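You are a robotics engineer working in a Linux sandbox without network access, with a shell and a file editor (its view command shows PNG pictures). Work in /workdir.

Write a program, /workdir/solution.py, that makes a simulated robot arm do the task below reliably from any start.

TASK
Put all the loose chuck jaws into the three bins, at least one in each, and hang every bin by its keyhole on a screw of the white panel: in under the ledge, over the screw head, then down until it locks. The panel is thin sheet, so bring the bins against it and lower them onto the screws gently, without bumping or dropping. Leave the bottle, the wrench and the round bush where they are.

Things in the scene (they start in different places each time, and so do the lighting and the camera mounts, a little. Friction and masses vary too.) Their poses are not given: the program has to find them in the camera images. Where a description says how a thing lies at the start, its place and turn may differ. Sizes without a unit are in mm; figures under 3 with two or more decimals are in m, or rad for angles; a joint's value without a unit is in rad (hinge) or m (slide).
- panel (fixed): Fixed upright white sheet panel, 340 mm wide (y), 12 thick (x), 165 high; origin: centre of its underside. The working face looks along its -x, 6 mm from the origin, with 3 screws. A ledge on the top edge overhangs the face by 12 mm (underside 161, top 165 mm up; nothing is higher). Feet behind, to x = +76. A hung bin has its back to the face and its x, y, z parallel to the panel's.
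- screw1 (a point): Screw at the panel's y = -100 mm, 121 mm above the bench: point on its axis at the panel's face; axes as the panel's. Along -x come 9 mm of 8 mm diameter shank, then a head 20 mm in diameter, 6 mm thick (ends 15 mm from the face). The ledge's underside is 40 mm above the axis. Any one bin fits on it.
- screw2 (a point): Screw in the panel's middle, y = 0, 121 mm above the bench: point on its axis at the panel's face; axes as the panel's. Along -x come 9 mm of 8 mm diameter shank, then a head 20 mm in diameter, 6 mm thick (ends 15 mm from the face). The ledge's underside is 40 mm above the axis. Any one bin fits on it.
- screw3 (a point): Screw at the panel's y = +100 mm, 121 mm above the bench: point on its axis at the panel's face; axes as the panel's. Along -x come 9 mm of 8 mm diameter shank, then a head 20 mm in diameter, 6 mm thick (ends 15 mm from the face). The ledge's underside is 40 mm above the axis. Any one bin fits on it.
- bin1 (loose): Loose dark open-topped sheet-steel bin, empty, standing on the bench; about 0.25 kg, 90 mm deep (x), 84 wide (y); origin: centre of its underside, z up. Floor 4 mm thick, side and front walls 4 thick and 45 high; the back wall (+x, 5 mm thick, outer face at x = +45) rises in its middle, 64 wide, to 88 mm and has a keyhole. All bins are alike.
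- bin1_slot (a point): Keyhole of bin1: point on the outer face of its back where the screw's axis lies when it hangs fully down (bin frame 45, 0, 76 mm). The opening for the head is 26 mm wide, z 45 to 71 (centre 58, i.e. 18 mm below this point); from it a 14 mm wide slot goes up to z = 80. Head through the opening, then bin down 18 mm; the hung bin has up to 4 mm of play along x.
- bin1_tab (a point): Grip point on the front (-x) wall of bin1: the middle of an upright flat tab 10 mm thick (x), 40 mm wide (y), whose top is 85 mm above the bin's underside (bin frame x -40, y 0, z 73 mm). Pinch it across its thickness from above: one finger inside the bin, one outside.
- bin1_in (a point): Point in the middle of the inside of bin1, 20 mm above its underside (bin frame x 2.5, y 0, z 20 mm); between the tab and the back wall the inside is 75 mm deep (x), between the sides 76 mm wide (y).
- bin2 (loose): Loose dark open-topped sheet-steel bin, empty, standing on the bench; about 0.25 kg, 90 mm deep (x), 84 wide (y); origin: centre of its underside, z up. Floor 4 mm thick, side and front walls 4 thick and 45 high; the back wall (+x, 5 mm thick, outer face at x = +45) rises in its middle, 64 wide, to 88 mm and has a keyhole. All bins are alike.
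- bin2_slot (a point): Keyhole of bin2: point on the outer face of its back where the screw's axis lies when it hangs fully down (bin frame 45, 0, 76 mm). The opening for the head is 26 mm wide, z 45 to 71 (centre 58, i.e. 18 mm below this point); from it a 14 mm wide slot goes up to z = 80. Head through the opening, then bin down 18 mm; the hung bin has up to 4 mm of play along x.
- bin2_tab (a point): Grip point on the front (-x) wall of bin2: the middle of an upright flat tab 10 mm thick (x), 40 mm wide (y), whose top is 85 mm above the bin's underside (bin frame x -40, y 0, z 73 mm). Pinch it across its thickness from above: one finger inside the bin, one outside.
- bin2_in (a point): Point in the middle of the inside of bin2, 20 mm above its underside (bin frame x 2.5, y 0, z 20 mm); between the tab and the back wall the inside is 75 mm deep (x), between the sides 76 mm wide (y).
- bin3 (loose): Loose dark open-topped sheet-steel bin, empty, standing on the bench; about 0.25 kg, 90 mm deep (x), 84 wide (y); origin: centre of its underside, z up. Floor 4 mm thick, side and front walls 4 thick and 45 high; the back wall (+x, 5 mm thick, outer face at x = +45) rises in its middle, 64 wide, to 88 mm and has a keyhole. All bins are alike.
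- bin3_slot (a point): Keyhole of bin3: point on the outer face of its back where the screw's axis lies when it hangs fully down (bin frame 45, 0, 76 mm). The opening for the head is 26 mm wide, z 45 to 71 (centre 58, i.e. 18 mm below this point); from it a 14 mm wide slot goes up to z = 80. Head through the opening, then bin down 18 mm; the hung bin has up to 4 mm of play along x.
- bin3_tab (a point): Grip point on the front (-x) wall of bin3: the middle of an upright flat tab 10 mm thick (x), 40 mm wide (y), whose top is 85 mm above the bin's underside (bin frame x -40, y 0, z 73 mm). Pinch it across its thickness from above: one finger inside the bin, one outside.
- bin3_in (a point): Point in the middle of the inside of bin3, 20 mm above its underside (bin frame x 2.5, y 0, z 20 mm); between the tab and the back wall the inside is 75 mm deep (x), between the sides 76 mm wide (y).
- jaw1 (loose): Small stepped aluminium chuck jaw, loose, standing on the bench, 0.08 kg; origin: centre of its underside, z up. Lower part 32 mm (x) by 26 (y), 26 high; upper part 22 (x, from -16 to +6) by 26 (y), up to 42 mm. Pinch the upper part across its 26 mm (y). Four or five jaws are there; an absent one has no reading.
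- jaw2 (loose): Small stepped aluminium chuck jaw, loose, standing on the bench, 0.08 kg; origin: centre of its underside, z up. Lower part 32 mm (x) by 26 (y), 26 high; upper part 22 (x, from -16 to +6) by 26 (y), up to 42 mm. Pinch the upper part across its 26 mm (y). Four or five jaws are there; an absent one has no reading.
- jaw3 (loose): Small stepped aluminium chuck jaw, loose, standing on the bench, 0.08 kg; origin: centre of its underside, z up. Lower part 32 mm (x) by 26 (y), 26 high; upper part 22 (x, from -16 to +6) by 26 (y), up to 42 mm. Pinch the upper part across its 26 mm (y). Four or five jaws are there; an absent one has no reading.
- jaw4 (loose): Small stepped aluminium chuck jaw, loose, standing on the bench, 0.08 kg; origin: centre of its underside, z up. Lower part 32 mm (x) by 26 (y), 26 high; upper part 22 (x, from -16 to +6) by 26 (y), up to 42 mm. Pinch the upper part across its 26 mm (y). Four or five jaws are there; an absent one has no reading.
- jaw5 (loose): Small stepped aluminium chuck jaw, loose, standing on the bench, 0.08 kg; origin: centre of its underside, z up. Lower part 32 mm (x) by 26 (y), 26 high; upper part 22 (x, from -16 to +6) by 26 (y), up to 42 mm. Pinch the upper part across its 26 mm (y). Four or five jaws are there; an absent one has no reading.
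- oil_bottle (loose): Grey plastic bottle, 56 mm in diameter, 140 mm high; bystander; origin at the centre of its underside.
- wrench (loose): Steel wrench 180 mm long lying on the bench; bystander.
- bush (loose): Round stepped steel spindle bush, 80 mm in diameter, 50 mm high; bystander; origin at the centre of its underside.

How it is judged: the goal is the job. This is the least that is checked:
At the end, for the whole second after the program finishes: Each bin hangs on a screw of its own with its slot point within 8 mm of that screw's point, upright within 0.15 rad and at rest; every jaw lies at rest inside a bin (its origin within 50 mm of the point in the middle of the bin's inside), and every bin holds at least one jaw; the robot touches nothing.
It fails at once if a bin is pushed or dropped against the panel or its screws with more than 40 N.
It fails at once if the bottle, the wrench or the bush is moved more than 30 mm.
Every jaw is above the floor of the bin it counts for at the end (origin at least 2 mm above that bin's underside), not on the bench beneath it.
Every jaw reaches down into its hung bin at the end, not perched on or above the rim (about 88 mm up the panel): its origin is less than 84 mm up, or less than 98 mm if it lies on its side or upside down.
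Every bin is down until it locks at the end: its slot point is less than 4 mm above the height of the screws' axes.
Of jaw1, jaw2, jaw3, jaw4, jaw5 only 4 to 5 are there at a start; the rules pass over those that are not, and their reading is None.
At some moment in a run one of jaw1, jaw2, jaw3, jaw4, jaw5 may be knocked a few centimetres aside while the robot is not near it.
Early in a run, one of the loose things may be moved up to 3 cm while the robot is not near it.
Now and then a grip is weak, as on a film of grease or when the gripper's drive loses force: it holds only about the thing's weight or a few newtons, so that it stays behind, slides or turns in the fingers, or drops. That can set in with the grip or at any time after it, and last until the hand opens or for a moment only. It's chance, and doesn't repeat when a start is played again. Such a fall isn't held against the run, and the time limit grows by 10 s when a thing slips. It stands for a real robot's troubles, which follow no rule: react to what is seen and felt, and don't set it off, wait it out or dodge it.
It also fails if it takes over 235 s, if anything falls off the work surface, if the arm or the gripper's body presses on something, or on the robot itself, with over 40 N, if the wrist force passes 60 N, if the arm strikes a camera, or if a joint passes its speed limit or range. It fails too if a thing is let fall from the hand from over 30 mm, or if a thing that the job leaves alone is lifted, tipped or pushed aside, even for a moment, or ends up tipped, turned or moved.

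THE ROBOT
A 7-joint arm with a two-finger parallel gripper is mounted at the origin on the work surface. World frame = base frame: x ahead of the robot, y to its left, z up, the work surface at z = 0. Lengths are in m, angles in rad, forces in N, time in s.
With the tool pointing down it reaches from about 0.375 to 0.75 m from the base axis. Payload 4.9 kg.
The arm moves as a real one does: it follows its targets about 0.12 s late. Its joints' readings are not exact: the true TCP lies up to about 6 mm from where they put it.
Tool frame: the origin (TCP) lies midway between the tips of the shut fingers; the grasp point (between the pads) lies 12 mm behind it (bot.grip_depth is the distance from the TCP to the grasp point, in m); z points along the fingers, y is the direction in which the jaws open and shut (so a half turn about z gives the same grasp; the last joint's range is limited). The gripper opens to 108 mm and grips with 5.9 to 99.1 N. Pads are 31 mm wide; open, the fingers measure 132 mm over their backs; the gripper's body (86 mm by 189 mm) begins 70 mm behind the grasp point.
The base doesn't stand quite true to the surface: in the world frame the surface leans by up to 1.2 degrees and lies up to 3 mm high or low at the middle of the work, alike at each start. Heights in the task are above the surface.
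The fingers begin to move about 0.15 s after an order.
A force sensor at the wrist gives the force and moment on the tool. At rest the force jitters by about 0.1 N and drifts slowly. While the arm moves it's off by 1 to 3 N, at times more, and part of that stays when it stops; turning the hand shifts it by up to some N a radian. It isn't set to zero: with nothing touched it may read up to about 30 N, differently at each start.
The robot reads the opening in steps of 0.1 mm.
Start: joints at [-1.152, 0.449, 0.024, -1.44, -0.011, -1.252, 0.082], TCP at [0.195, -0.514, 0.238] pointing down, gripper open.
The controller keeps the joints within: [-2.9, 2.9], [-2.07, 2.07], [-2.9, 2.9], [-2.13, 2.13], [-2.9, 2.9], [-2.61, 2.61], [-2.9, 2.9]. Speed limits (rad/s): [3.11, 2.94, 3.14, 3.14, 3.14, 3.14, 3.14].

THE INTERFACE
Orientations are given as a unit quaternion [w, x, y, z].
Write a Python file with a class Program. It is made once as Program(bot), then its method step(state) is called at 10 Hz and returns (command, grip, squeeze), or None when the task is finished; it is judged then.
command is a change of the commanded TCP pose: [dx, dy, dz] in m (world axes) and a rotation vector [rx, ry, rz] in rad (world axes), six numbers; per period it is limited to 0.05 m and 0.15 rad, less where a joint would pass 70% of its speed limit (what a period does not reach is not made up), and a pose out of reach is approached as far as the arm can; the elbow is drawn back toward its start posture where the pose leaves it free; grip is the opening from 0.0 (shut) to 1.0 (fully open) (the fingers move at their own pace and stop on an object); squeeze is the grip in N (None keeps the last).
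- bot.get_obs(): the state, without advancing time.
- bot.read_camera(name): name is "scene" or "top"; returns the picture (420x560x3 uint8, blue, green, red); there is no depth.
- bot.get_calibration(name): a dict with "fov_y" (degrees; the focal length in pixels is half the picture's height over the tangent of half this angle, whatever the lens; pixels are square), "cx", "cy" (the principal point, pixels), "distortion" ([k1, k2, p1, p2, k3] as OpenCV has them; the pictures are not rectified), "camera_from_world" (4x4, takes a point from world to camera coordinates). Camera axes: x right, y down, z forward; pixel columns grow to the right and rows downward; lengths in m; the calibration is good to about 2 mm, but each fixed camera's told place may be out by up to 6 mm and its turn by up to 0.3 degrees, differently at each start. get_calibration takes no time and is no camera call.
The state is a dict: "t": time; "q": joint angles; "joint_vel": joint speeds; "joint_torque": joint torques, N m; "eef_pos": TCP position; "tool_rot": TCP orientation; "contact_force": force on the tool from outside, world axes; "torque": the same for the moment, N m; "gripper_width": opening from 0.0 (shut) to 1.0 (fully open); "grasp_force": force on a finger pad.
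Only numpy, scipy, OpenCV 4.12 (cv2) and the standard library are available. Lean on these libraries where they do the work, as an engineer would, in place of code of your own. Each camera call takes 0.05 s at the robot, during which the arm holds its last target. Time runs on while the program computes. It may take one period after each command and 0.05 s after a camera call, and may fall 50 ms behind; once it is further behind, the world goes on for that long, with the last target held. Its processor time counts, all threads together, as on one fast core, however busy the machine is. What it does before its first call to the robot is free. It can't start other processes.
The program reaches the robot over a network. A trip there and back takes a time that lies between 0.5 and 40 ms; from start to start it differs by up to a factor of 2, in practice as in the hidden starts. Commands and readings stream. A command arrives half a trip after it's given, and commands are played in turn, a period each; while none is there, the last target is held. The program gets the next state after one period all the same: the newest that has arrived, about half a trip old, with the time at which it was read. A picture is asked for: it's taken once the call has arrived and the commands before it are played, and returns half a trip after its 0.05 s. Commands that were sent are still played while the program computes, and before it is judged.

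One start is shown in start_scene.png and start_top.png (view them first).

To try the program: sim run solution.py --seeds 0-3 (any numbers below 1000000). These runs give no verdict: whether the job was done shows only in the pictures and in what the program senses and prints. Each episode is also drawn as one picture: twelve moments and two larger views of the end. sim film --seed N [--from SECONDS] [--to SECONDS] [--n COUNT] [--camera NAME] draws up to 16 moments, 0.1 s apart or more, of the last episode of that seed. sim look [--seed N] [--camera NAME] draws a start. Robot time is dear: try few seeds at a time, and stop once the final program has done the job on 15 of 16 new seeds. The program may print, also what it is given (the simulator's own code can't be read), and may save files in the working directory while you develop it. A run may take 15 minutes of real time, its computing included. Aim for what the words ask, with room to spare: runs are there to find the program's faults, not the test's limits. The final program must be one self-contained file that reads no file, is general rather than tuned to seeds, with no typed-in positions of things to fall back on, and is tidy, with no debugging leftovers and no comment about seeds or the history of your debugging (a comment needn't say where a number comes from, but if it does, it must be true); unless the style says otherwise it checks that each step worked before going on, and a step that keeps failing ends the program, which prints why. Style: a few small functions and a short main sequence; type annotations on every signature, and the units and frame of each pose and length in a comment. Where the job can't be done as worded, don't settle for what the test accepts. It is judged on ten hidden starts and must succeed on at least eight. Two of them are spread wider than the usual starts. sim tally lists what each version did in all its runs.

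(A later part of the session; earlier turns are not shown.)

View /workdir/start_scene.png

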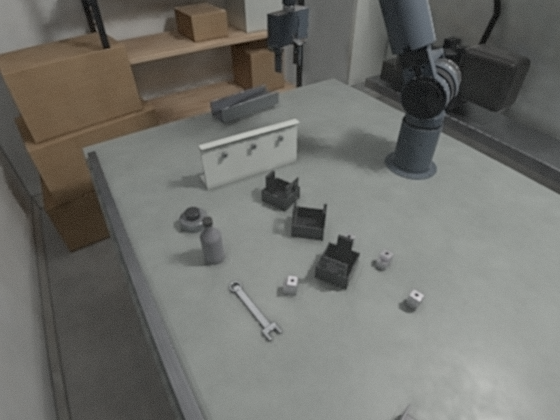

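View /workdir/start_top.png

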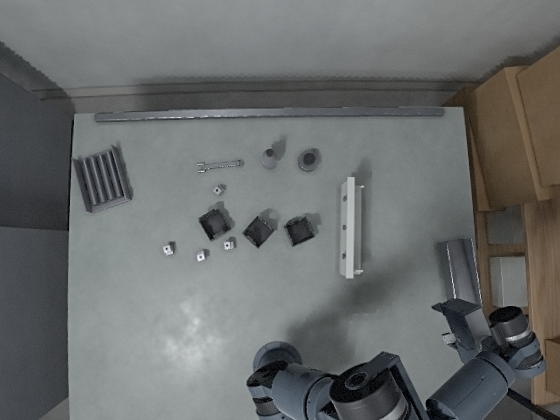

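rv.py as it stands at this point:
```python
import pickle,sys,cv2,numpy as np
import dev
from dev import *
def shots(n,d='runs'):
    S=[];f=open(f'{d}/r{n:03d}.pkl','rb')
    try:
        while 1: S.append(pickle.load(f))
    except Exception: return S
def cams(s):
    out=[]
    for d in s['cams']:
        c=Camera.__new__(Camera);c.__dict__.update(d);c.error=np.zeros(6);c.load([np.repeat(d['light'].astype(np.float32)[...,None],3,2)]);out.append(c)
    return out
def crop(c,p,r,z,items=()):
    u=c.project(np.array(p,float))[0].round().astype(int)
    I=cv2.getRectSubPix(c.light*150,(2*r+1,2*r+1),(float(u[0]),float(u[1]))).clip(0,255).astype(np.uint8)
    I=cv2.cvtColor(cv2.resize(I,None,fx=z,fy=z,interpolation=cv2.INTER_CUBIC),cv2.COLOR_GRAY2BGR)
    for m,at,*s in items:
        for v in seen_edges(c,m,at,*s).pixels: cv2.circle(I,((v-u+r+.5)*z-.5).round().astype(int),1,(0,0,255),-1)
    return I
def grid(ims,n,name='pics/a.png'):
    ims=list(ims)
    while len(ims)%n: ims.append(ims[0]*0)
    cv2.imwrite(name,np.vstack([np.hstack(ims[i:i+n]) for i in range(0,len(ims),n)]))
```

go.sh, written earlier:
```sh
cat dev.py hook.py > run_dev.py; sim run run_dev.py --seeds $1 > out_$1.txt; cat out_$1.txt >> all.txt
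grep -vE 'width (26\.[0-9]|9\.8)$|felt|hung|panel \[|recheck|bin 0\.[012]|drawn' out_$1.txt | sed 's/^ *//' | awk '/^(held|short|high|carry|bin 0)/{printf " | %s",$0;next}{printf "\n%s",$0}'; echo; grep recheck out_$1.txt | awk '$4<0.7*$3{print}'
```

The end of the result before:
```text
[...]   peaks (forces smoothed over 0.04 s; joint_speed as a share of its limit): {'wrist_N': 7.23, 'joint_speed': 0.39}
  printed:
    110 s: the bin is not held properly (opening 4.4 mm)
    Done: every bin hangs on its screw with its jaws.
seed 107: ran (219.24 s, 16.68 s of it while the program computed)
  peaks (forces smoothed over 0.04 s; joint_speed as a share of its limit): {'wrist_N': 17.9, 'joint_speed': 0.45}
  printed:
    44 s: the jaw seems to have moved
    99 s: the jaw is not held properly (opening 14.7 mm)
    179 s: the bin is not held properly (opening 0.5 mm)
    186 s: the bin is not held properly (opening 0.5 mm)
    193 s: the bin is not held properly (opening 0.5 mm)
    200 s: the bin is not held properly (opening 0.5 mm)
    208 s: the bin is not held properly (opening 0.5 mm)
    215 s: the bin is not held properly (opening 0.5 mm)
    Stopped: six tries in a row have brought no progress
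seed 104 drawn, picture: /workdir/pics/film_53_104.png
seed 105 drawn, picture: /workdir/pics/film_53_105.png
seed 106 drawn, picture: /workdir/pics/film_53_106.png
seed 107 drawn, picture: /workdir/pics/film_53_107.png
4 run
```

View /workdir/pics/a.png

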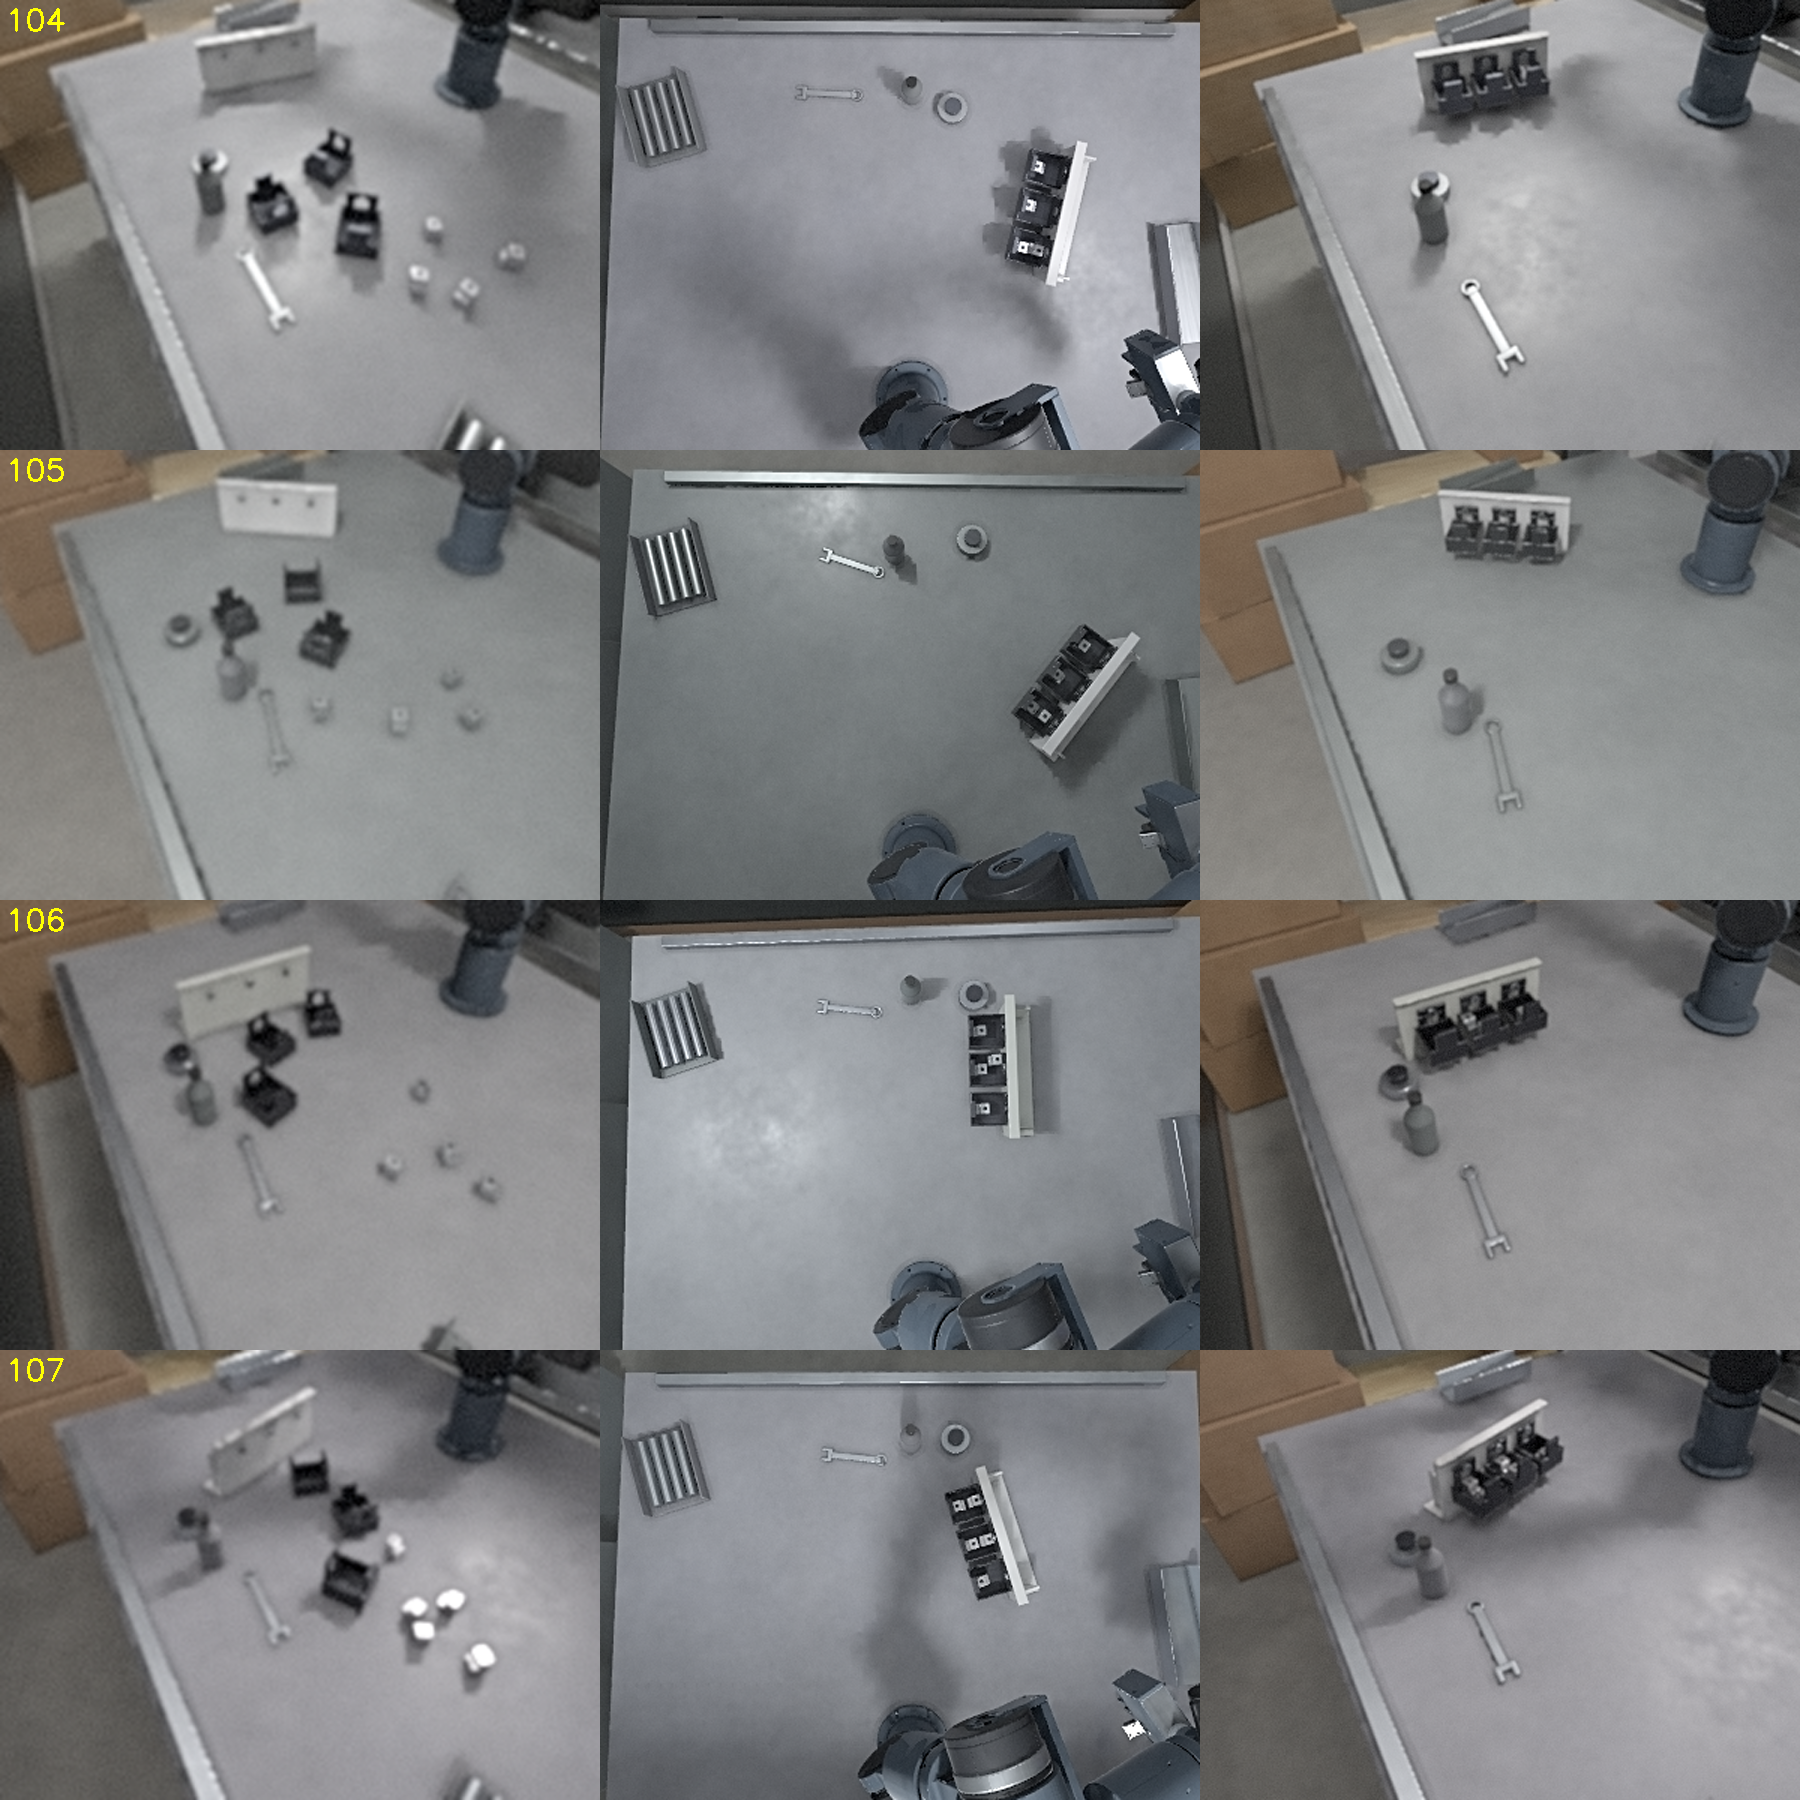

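```bash
cd /workdir; export OMP_NUM_THREADS=1 OPENBLAS_NUM_THREADS=1; sim film --seed 107 --from 160 --to 186 --n 12 --camera scene; sim film --seed 106 --from 20 --to 154 --n 16 --camera top; python3 - <<'E'
import cv2,numpy as np
I=cv2.imread('pics/film_53_106.png');J=cv2.imread('pics/film_53_107.png')
cv2.imwrite('pics/a.png',np.vstack([np.hstack([cv2.resize(c,None,fx=6,fy=6,interpolation=cv2.INTER_CUBIC) for c in(K[835:945,290:400],K[810:920,800:930])]) for K in(I,J)]))
E
```

View /workdir/pics/a.png

```text
picture: /workdir/pics/part_1_107.png
picture: /workdir/pics/part_2_106.png
```

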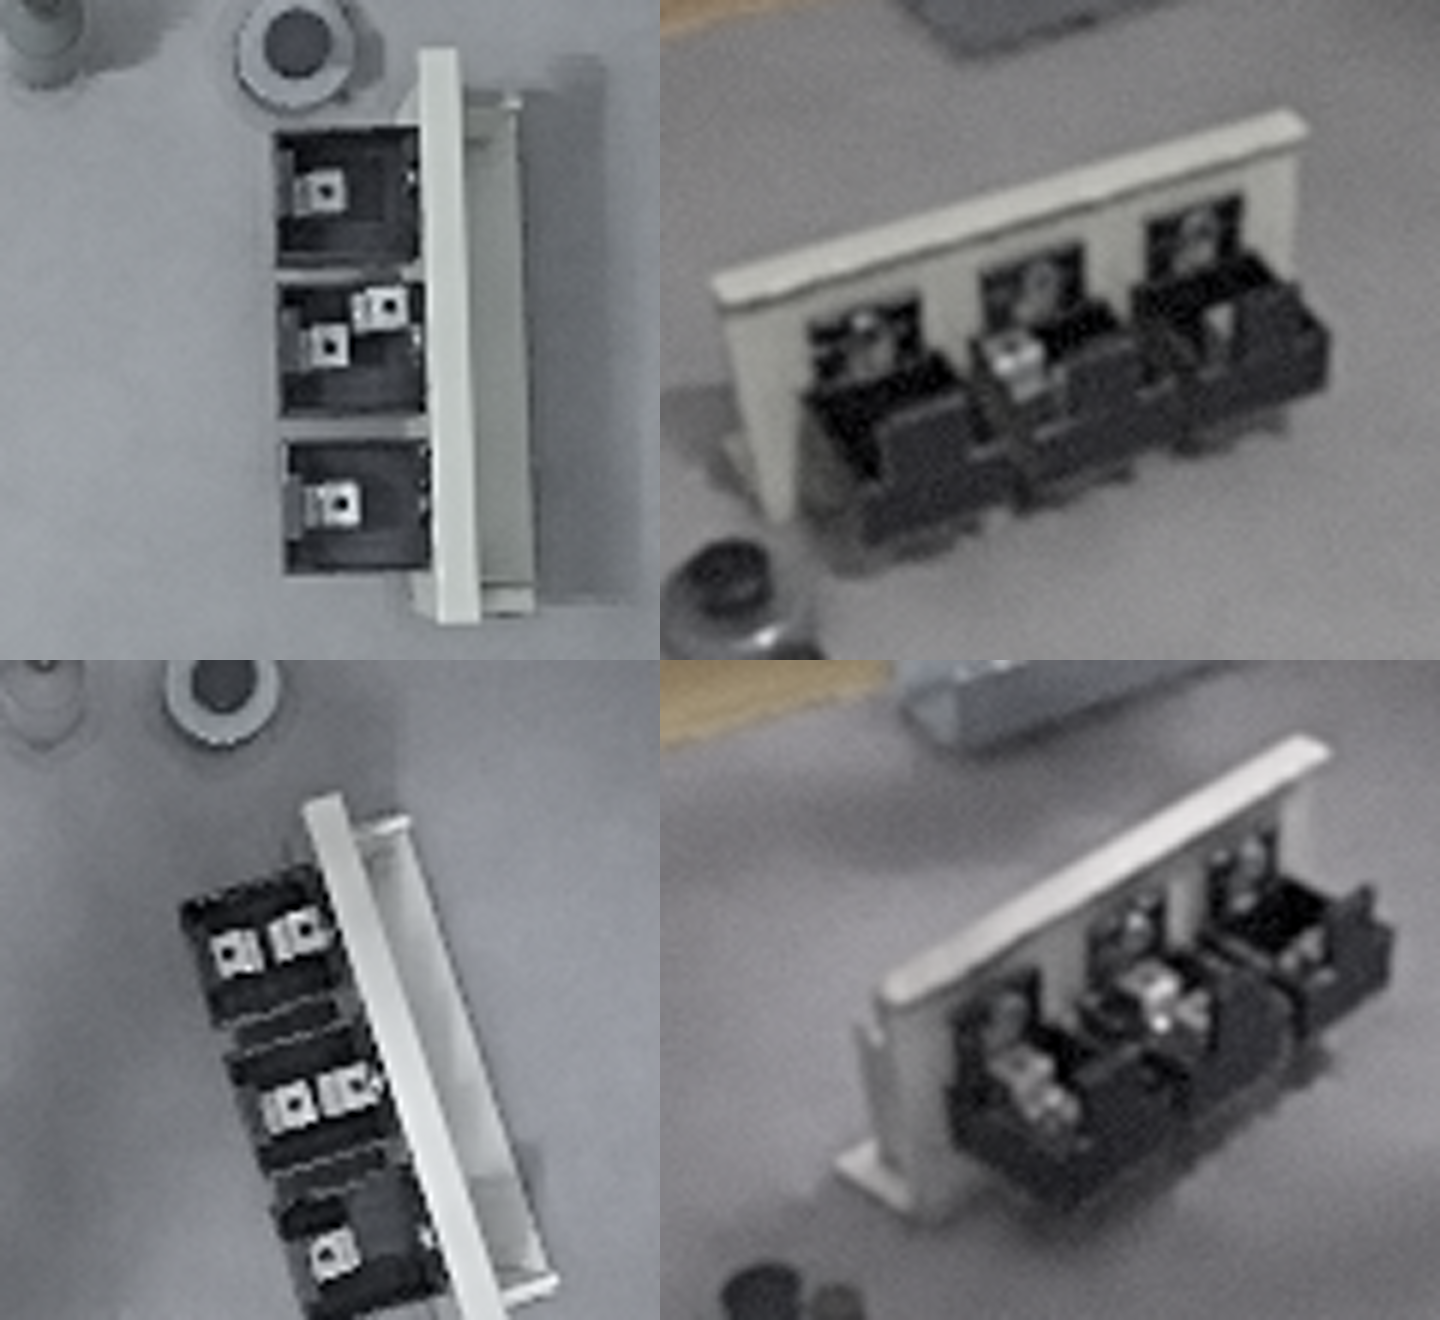

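```bash
cd /workdir; export OMP_NUM_THREADS=1 OPENBLAS_NUM_THREADS=1; sh go.sh 107; grep -E 'hung|hang' out_107.txt
```

View /workdir/pics/part_2_106.png

```text

seed 107: ran (209.64 s, 14.99 s of it while the program computed)
peaks (forces smoothed over 0.04 s; joint_speed as a share of its limit): {'wrist_N': 17.94, 'joint_speed': 0.45}
printed:
file runs/r019.pkl | bin 0.74 [0.467 0.073] | bin 0.68 [ 0.486 -0.098] | bin 0.66 [0.59  0.217]
bottle [(0.76, 0.793, 0.002), (0.76, 0.793, 0.002), (0.4, 0.86, 0.002), (0.28, 0.278, -0.595)]
cams [array([-0.8,  0.4, -0.1, -0.2, -0.4,  0. ]), array([ 0.9,  0.1,  0.4, -0.1,  1.2,  0.5])] [(76, 0.18), (66, 0.16), (69, 0.2)]
jaw 0.39 0 [ 0.77  -0.087]
jaw 0.34 0 [0.757 0.103]
12.9 put_jaw [0, 0, 0] 5
jaw 0.34 0 [0.757 0.227]
27.4 put_jaw [1, 0, 0] 5
jaw 0.34 0 [0.757 0.227]
jaw 0.34 0 [0.757 0.105]
jaw 0.34 0 [0.757 0.227]
41.5 put_jaw [2, 0, 0] 5
44 s: the jaw seems to have moved
jaw 0.37 0 [ 0.77  -0.087]
jaw 0.34 0 [0.757 0.105]
jaw 0.33 0 [0.732 0.084]
48.2 put_jaw [2, 0, 0] 5
62.6 put_jaw [2, 0, 1] 5
jaw 0.35 0 [0.757 0.105]
jaw 0.34 0 [0.757 0.104]
76.7 shift_bin [2, 0, 2] 5 | carry height 0.173 0.034 [ 0.54 -0.21  0.06 -1.7 ] | bin 0.68 [0.389 0.218] | bin 0.68 [0.389 0.218]
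jaw 0.33 0 [0.757 0.227]
93.6 put_jaw [2, 2, 0] 5
106.0 hang_bin [2, 2, 1] 5 | carry height 0.127 0.034 [0.46 0.08 0.06 2.84] | held 0.73 [ 0.   2.8 -0. ] 155 | short -1.6 | high -0.6
124.8 hang_bin [2, 2, 1] 5 | carry height 0.127 0.034 [0.62 0.42 0.06 0.09] | held 0.55 [ 0.  -1.8 -0. ] 135 | short -1.8 | high -0.6
144.8 hang_bin [2, 2, 1] 5 | carry height 0.127 0.034 [ 0.45  0.6   0.06 -0.1 ] | held 0.66 [ 0.  -2.5  0. ] 158 | short -1.6 | high -0.8
165.2 hang_bin [1, 2, 2] 5
width 0.5
169 s: the bin is not held properly (opening 0.5 mm)
172.4 hang_bin [1, 2, 2] 5
width 0.5
176 s: the bin is not held properly (opening 0.5 mm)
179.6 hang_bin [1, 2, 2] 5
width 0.5
184 s: the bin is not held properly (opening 0.5 mm)
186.8 hang_bin [1, 2, 2] 5
width 0.5
191 s: the bin is not held properly (opening 0.5 mm)
194.0 hang_bin [1, 2, 2] 5
width 0.5
198 s: the bin is not held properly (opening 0.5 mm)
201.2 hang_bin [1, 2, 2] 5
width 0.5
205 s: the bin is not held properly (opening 0.5 mm)
Stopped: six tries in a row have brought no progress
1 run
       recheck jaw 0.81 0.11
       hung -0.1 0.33 19.4 0.035
       hung 0 0.24 19.9 0.01
       hung 0.1 0.26 19.8 0.007
       hung -0.1 0.34 19.9 0.034
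       hung 0 0.25 20.4 0.016
       hung 0.1 0.28 20.4 0.001
       hung -0.1 0.34 19.8 0.036
       hung 0 0.24 20.5 0.009
       hung 0.1 0.29 20.5 -0.006
       hung -0.1 0.39 19.6 0.04
       hung 0 0.27 20.4 0.021
       hung 0.1 0.31 20.6 -0.011
       hung -0.1 0.35 19.6 0.039
       hung 0 0.3 20.4 0.027
       hung 0.1 0.26 20.4 0.024
       hung -0.1 0.36 19.6 0.039
       hung 0 0.25 20.4 0.014
       hung 0.1 0.25 20.5 0.015
       hung -0.1 0.32 20.0 0.028
       hung 0 0.27 20.4 0.025
       hung 0.1 0.3 20.6 0.001
       hung -0.1 0.31 19.9 0.029
       hung 0 0.27 20.4 0.023
       hung 0.1 0.29 20.5 -0.002
       hung -0.1 0.37 19.7 0.045
       hung 0 0.3 20.4 0.03
       hung 0.1 0.27 20.7 0.002
       hung -0.1 0.33 19.7 0.039
       hung 0 0.27 20.6 0.02
       hung 0.1 0.27 20.6 0.001
    106.0 hang_bin [2, 2, 1] 5
       hung -0.1 0.35 20.0 0.038
       hung 0 0.52 2.1 0.008
       hung 0.1 0.29 21.1 0.004
    124.8 hang_bin [2, 2, 1] 5
       hung -0.1 0.34 20.0 0.035
       hung 0 0.49 2.7 0.024
       hung 0.1 0.6 0.8 0.005
    144.8 hang_bin [2, 2, 1] 5
       hung -0.1 0.53 20.0 0.01
       hung 0 0.51 1.8 0.009
       hung 0.1 0.59 1.1 -0.003
    165.2 hang_bin [1, 2, 2] 5
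       hung -0.1 0.53 19.9 0.01
       hung 0 0.51 2.4 0.012
       hung 0.1 0.58 0.7 -0.005
    172.4 hang_bin [1, 2, 2] 5
       hung -0.1 0.54 19.9 0.01
       hung 0 0.52 2.4 0.015
       hung 0.1 0.59 1.5 -0.005
    179.6 hang_bin [1, 2, 2] 5
       hung -0.1 0.54 19.9 0.008
       hung 0 0.54 2.1 0.029
       hung 0.1 0.59 0.9 0.01
    186.8 hang_bin [1, 2, 2] 5
       hung -0.1 0.5 20.0 0.01
       hung 0 0.51 2.3 0.0
       hung 0.1 0.59 1.2 0.003
    194.0 hang_bin [1, 2, 2] 5
       hung -0.1 0.55 19.8 0.017
       hung 0 0.51 2.4 0.018
       hung 0.1 0.59 1.1 0.01
    201.2 hang_bin [1, 2, 2] 5
```

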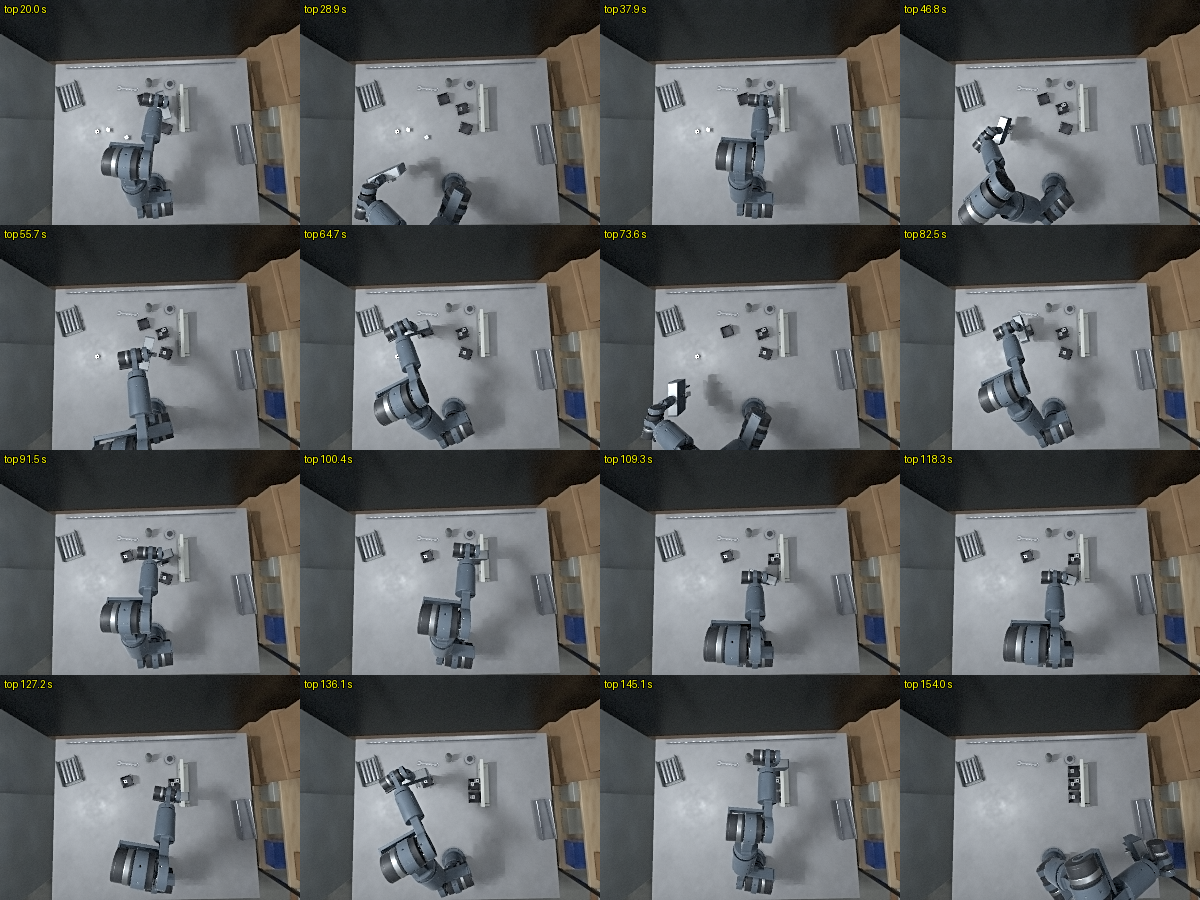

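```bash
cd /workdir; export OMP_NUM_THREADS=1 OPENBLAS_NUM_THREADS=1; cat > t24.py <<'E'
from rv import *
import io,contextlib
from multiprocessing import Pool
def f(n):
    S=[s for s in shots(n) if s['n']==2];out=[]
    with contextlib.redirect_stdout(io.StringIO()):
        C=cams(S[1]);P=refine(C,LEDGE,find_panel(C))
    for s in [S[1]]+[s for s in S if s['t']>70][-9:]:
        C=cams(s);row=f"{n} {s['t']:4.0f}"
        L=[(LEDGE.solid,P)]
        for screw in SCREWS:
            h=P@on_screw(screw,MM);ups=np.arange(-8,22,1)
            N=[(BIN_BULK,P@on_screw(o,MM)) for o in SCREWS if o!=screw]
            row+=' |'
            for cs,m,sc in ((C[:1],BACK_PLATE,L),(C[:1],BIN,L+N),(C[1:],BIN,L)):
                v=[score(cs,m,lifted(h,u*MM),sc) for u in ups];row+=f" {max(v):5.2f}@{ups[np.argmax(v)]:<3d}"
        out.append(row)
    return '\n'.join(out)
for r in Pool(4).map(f,[1,2,3,4,5,6,7,8,9,17,18,19]):print(r)
E
python3 t24.py
```

```text
1   17 |  0.00@-8   0.09@-6  -0.00@-7  |  0.06@17   0.05@5    0.00@20  |  0.03@17   0.06@-8   0.04@15 
1   92 |  0.03@-5   0.06@-8   0.01@15  | -0.01@-8   0.07@5    0.03@20  |  0.11@17   0.08@-7   0.03@15 
1  110 |  0.06@-6   0.06@-2   0.02@20  |  0.03@-8   0.04@4    0.00@15  |  0.64@-1   0.56@0    0.58@17 
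1  131 |  0.06@-5   0.05@-4  -0.07@15  |  0.63@-1   0.43@3    0.51@16  |  0.64@-1   0.42@2    0.32@-7 
1  145 | -0.02@-7   0.06@-3  -0.14@-6  |  0.60@0    0.43@2    0.46@0   |  0.64@-1   0.50@2    0.33@-5 
1  165 |  0.05@-4   0.17@-5   0.23@-8  |  0.62@0    0.36@4    0.15@0   |  0.64@-1   0.42@3    0.33@-8 
1  169 |  0.06@-4   0.19@-5   0.23@-8  |  0.62@0    0.35@4    0.15@-5  |  0.64@-2   0.41@3    0.33@-8 
1  172 |  0.07@-5   0.19@-5   0.22@-8  |  0.62@-1   0.35@4    0.15@0   |  0.64@-1   0.41@2    0.32@-8 
1  175 |  0.06@-3   0.19@-5   0.22@-8  |  0.62@-1   0.35@4    0.15@-5  |  0.64@-1   0.39@2    0.32@-8 
1  179 |  0.05@-5   0.20@-6   0.22@-8  |  0.63@-1   0.34@4    0.15@-5  |  0.64@-1   0.39@2    0.30@-8 
2   24 |  0.07@17   0.01@0    0.03@21  |  0.14@17   0.02@1    0.02@21  |  0.05@-8  -0.01@-8   0.01@-7 
2   83 |  0.67@-2   0.64@-1   0.66@20  |  0.13@17  -0.01@-8   0.01@-4  |  0.06@-8   0.00@-8   0.01@-7 
2   92 |  0.67@-2   0.64@-1   0.65@-2  |  0.13@17   0.00@-8   0.00@-6  |  0.08@-8  -0.00@-7   0.01@-8 
2  111 |  0.67@-3   0.49@1    0.58@-2  |  0.63@-1   0.37@0    0.37@-5  |  0.06@-8   0.00@-8   0.02@-7 
2  126 |  0.67@-3   0.49@0    0.58@-2  |  0.63@-1   0.36@1    0.38@-5  |  0.06@-8   0.00@-8   0.02@-7 
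2  146 |  0.67@-3   0.49@1    0.58@20  |  0.63@-1   0.28@2    0.33@21  |  0.65@-1   0.39@-2   0.42@-3 
2  149 |  0.67@-3   0.49@0    0.58@-2  |  0.63@-1   0.28@1    0.32@21  |  0.64@-1   0.40@-2   0.42@-3 
2  152 |  0.67@-2   0.48@0    0.58@-2  |  0.63@-1   0.29@2    0.31@21  |  0.65@-1   0.39@-2   0.41@-3 
2  155 |  0.67@-2   0.49@1    0.58@-2  |  0.63@-1   0.27@2    0.31@21  |  0.65@-1   0.40@-2   0.41@-3 
3   23 | -0.03@-8   0.03@2    0.03@1   |  0.01@-8   0.05@1    0.04@21  | -0.00@-8   0.03@2    0.04@21 
3   84 | -0.03@-8   0.04@2    0.02@1   |  0.02@-8   0.04@1    0.03@-3  |  0.69@-1   0.69@-1   0.71@4  
3  105 |  0.66@-3   0.64@1    0.67@5   |  0.01@-8  -0.10@-1  -0.07@0   |  0.68@-1   0.69@-1   0.71@4  
3  119 |  0.67@-3   0.64@1    0.67@5   |  0.00@-8  -0.11@2   -0.08@-1  |  0.68@-1   0.69@-2   0.71@4  
3  144 |  0.67@-3   0.61@1    0.63@3   |  0.68@-1   0.57@-4   0.50@-1  |  0.68@-1   0.52@-1   0.65@4  
4   23 |  0.01@-8   0.01@21   0.02@-8  |  0.04@-8   0.03@21   0.01@12  | -0.02@-8   0.01@-3  -0.04@2  
4   76 |  0.02@-8   0.01@-8   0.04@-8  |  0.04@-8   0.03@-8   0.01@21  | -0.02@-8   0.01@21  -0.04@17 
4   91 |  0.00@-8   0.03@21   0.03@-8  |  0.02@-8   0.04@-8  -0.00@21  | -0.01@-8   0.01@-8  -0.01@17 
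4  105 |  0.01@-8   0.02@-8   0.03@-8  |  0.03@-8   0.04@-8   0.03@21  | -0.02@-8   0.01@21  -0.01@-8 
4  122 |  0.02@-8   0.00@-6  -0.00@-8  |  0.72@-3   0.72@-1   0.62@21  | -0.04@-8   0.04@-3  -0.04@-8 
4  141 |  0.02@-8   0.00@21  -0.01@-6  |  0.71@-3   0.72@-2   0.58@21  |  0.71@-3   0.65@0    0.72@20 
4  162 |  0.74@-2   0.74@-2   0.71@14  |  0.71@-3   0.68@-2   0.56@21  |  0.71@-3   0.65@0    0.71@20 
5   22 |  0.16@17   0.17@17   0.03@1   |  0.17@17   0.12@17   0.06@1   |  0.14@17   0.11@-8   0.04@1  
5   74 |  0.15@17   0.16@17   0.05@1   |  0.17@17   0.13@17   0.06@1   |  0.13@17   0.10@-4   0.04@1  
5   90 |  0.16@17   0.17@17   0.03@1   |  0.18@17   0.11@17   0.05@1   |  0.14@17   0.10@-4   0.03@1  
5  107 |  0.56@0    0.58@0    0.50@21  |  0.17@17   0.10@17  -0.04@1   |  0.15@17   0.11@-5   0.03@-1 
5  128 |  0.56@0    0.49@2    0.29@21  |  0.60@-1   0.41@3    0.23@20  |  0.14@17   0.07@17  -0.01@1  
5  143 |  0.57@0    0.49@1    0.27@20  |  0.61@0    0.42@3    0.22@21  |  0.13@17   0.04@17  -0.02@1  
5  163 |  0.57@0    0.51@1    0.28@21  |  0.61@0    0.34@4    0.11@21  |  0.58@-1   0.43@1    0.18@1  
6   22 |  0.17@15   0.08@15   0.02@-7  |  0.18@15   0.13@21   0.02@-7  |  0.14@15   0.11@15   0.01@-7 
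6   83 |  0.16@15   0.04@15  -0.03@-7  |  0.58@2    0.60@1    0.57@21  |  0.04@4    0.10@21   0.05@-7 
6  104 |  0.50@3    0.52@1    0.38@9   |  0.57@2    0.48@2    0.38@21  |  0.02@4    0.12@21   0.04@-7 
6  125 |  0.50@3    0.52@1    0.39@14  |  0.57@1    0.41@3    0.24@21  |  0.62@2    0.51@3    0.32@21 
7   24 |  0.07@-8   0.09@21   0.01@19  |  0.03@-8   0.11@21  -0.00@21  |  0.04@-8   0.12@20   0.02@21 
7   81 |  0.07@-8   0.08@21   0.01@19  |  0.04@-8   0.11@21  -0.00@21  |  0.04@-8   0.10@20   0.02@21 
7   99 |  0.09@-8   0.05@19  -0.01@19  |  0.73@0    0.70@0    0.69@2   |  0.03@-8   0.09@21  -0.08@19 
7  117 |  0.06@-8   0.05@19  -0.02@19  |  0.73@0    0.67@1    0.47@-3  |  0.72@-3   0.69@1    0.48@-1 
7  139 |  0.74@0    0.69@-1   0.49@21  |  0.72@0    0.62@0    0.41@-3  |  0.73@0    0.68@1    0.49@-1 
8   17 |  0.19@15   0.08@15   0.01@-8  |  0.18@15   0.13@15   0.03@-7  |  0.15@15   0.12@21   0.02@21 
8   80 |  0.15@15   0.04@21  -0.00@-7  |  0.07@15   0.09@21   0.00@-7  | -0.01@4    0.09@21   0.07@-7 
8   98 |  0.16@15   0.04@15  -0.08@-7  |  0.12@15   0.11@-8   0.32@15  | -0.03@4    0.06@21   0.06@-7 
8  119 |  0.15@15   0.02@15  -0.05@-7  |  0.56@2    0.60@1    0.56@17  |  0.05@3    0.10@21   0.05@-7 
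8  142 |  0.49@3    0.49@1    0.38@-8  |  0.56@2    0.50@2    0.33@21  |  0.02@4    0.10@21   0.04@-7 
8  164 |  0.49@1    0.50@-1   0.38@-8  |  0.55@2    0.42@4    0.18@21  |  0.61@2    0.49@3    0.30@21 
9   18 |  0.06@13   0.03@13   0.01@0   |  0.03@13   0.07@13   0.09@21  |  0.01@13  -0.00@21  -0.09@21 
9   70 |  0.04@13   0.03@13   0.01@21  |  0.02@13   0.07@13   0.07@21  |  0.01@21   0.01@21  -0.09@21 
9   84 |  0.04@13   0.03@13   0.02@20  |  0.04@13   0.08@13   0.08@21  |  0.01@21   0.01@21  -0.08@21 
9   98 |  0.05@13   0.04@13   0.03@-4  |  0.02@21  -0.00@21   0.02@21  |  0.02@13  -0.00@21  -0.02@-4 
9  113 |  0.04@13   0.03@13   0.03@21  |  0.05@21   0.00@21   0.03@21  | -0.01@13  -0.00@2   -0.03@-4 
9  129 |  0.06@13   0.07@-8   0.33@13  |  0.03@13   0.01@21   0.00@-8  | -0.01@13   0.00@21  -0.02@-8 
9  152 |  0.04@13  -0.01@13   0.19@11  |  0.56@1    0.55@3    0.56@7   | -0.00@21   0.02@21  -0.04@-8 
9  179 |  0.60@1    0.51@2    0.45@17  |  0.53@1    0.44@4    0.40@8   | -0.00@13   0.01@21  -0.03@-8 
9  194 |  0.59@0    0.53@2    0.46@17  |  0.55@1    0.44@4    0.40@8   | -0.01@13   0.01@21  -0.05@-8 
9  214 |  0.61@1    0.51@2    0.43@19  |  0.53@1    0.37@5    0.28@-8  |  0.55@1    0.50@4    0.36@-8 
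17   24 |  0.21@18   0.08@6    0.14@21  |  0.11@18   0.05@3    0.04@21  |  0.11@18   0.10@4    0.04@21 
17   75 |  0.21@18   0.08@6    0.15@21  |  0.12@18   0.05@1    0.05@21  |  0.10@18   0.09@4    0.03@-6 
17   91 |  0.22@18   0.08@5    0.15@21  |  0.11@18   0.06@0    0.05@21  |  0.09@18   0.08@4    0.04@-4 
17  107 |  0.23@18   0.08@6    0.14@21  |  0.13@18   0.05@1    0.05@21  |  0.08@18   0.10@4    0.03@-5 
17  125 |  0.23@18   0.08@6    0.15@21  |  0.10@18   0.06@1    0.05@21  |  0.10@18   0.09@4    0.04@-5 
17  145 |  0.18@18   0.03@5    0.13@21  |  0.51@-1   0.45@1    0.59@-5  |  0.09@18   0.06@3    0.02@-5 
17  164 |  0.54@5    0.29@2    0.49@-8  |  0.50@-2   0.34@2    0.41@-4  |  0.09@18   0.05@4    0.01@-5 
17  178 |  0.53@5    0.27@3    0.45@-8  |  0.51@-2   0.35@2    0.42@-5  |  0.09@18   0.04@3    0.03@-5 
17  198 |  0.53@5    0.30@2    0.49@-8  |  0.50@-1   0.24@0    0.31@-5  |  0.60@1    0.42@2    0.37@-6 
18   28 |  0.11@16   0.04@15   0.07@21  |  0.02@21   0.07@16   0.03@16  |  0.08@-8   0.03@-8   0.06@16 
18   71 |  0.12@16   0.07@16   0.08@21  |  0.01@21   0.07@16   0.03@16  |  0.06@-8   0.01@-8   0.05@16 
18   90 |  0.09@16   0.09@-8   0.05@21  |  0.68@-2   0.56@1    0.54@21  |  0.06@-8   0.03@-8   0.03@16 
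18   99 |  0.11@16   0.03@15   0.03@21  |  0.67@-2   0.56@0    0.50@1   |  0.07@-8   0.06@-8   0.04@16 
18  119 |  0.08@16   0.08@16   0.05@21  |  0.67@-2   0.48@2    0.47@1   |  0.61@-1   0.41@3    0.36@17 
18  142 |  0.57@-6   0.51@0    0.37@9   |  0.66@-2   0.33@3    0.34@0   |  0.61@-4   0.41@3    0.36@17 
19   26 |  0.25@13   0.07@13  -0.03@-2  |  0.20@13   0.02@21  -0.02@-8  |  0.17@13   0.05@13   0.02@5  
19  124 |  0.24@13   0.10@13  -0.09@0   |  0.53@1    0.59@2    0.66@21  |  0.04@13   0.07@-7  -0.05@19 
19  144 |  0.24@13   0.08@13  -0.09@0   |  0.51@-8   0.56@2    0.53@13  |  0.60@0    0.51@3    0.32@20 
19  165 |  0.61@13   0.60@-4   0.43@2   |  0.53@1    0.41@6    0.33@17  |  0.58@1    0.49@3    0.31@20 
19  172 |  0.61@13   0.60@-4   0.42@7   |  0.52@1    0.42@6    0.33@15  |  0.58@1    0.50@3    0.31@20 
19  179 |  0.61@13   0.60@-4   0.43@2   |  0.52@1    0.42@6    0.33@16  |  0.59@1    0.50@3    0.32@20 
19  186 |  0.61@13   0.59@-4   0.43@2   |  0.55@1    0.42@6    0.34@16  |  0.59@0    0.50@3    0.32@20 
19  194 |  0.58@13   0.59@-4   0.42@2   |  0.52@-8   0.42@6    0.34@16  |  0.59@1    0.50@3    0.33@20 
19  201 |  0.62@13   0.60@-4   0.43@2   |  0.52@1    0.40@6    0.33@16  |  0.58@1    0.50@3    0.32@17 
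19  208 |  0.61@13   0.60@-4   0.42@2   |  0.53@1    0.41@6    0.33@15  |  0.59@1    0.50@3    0.32@21
```

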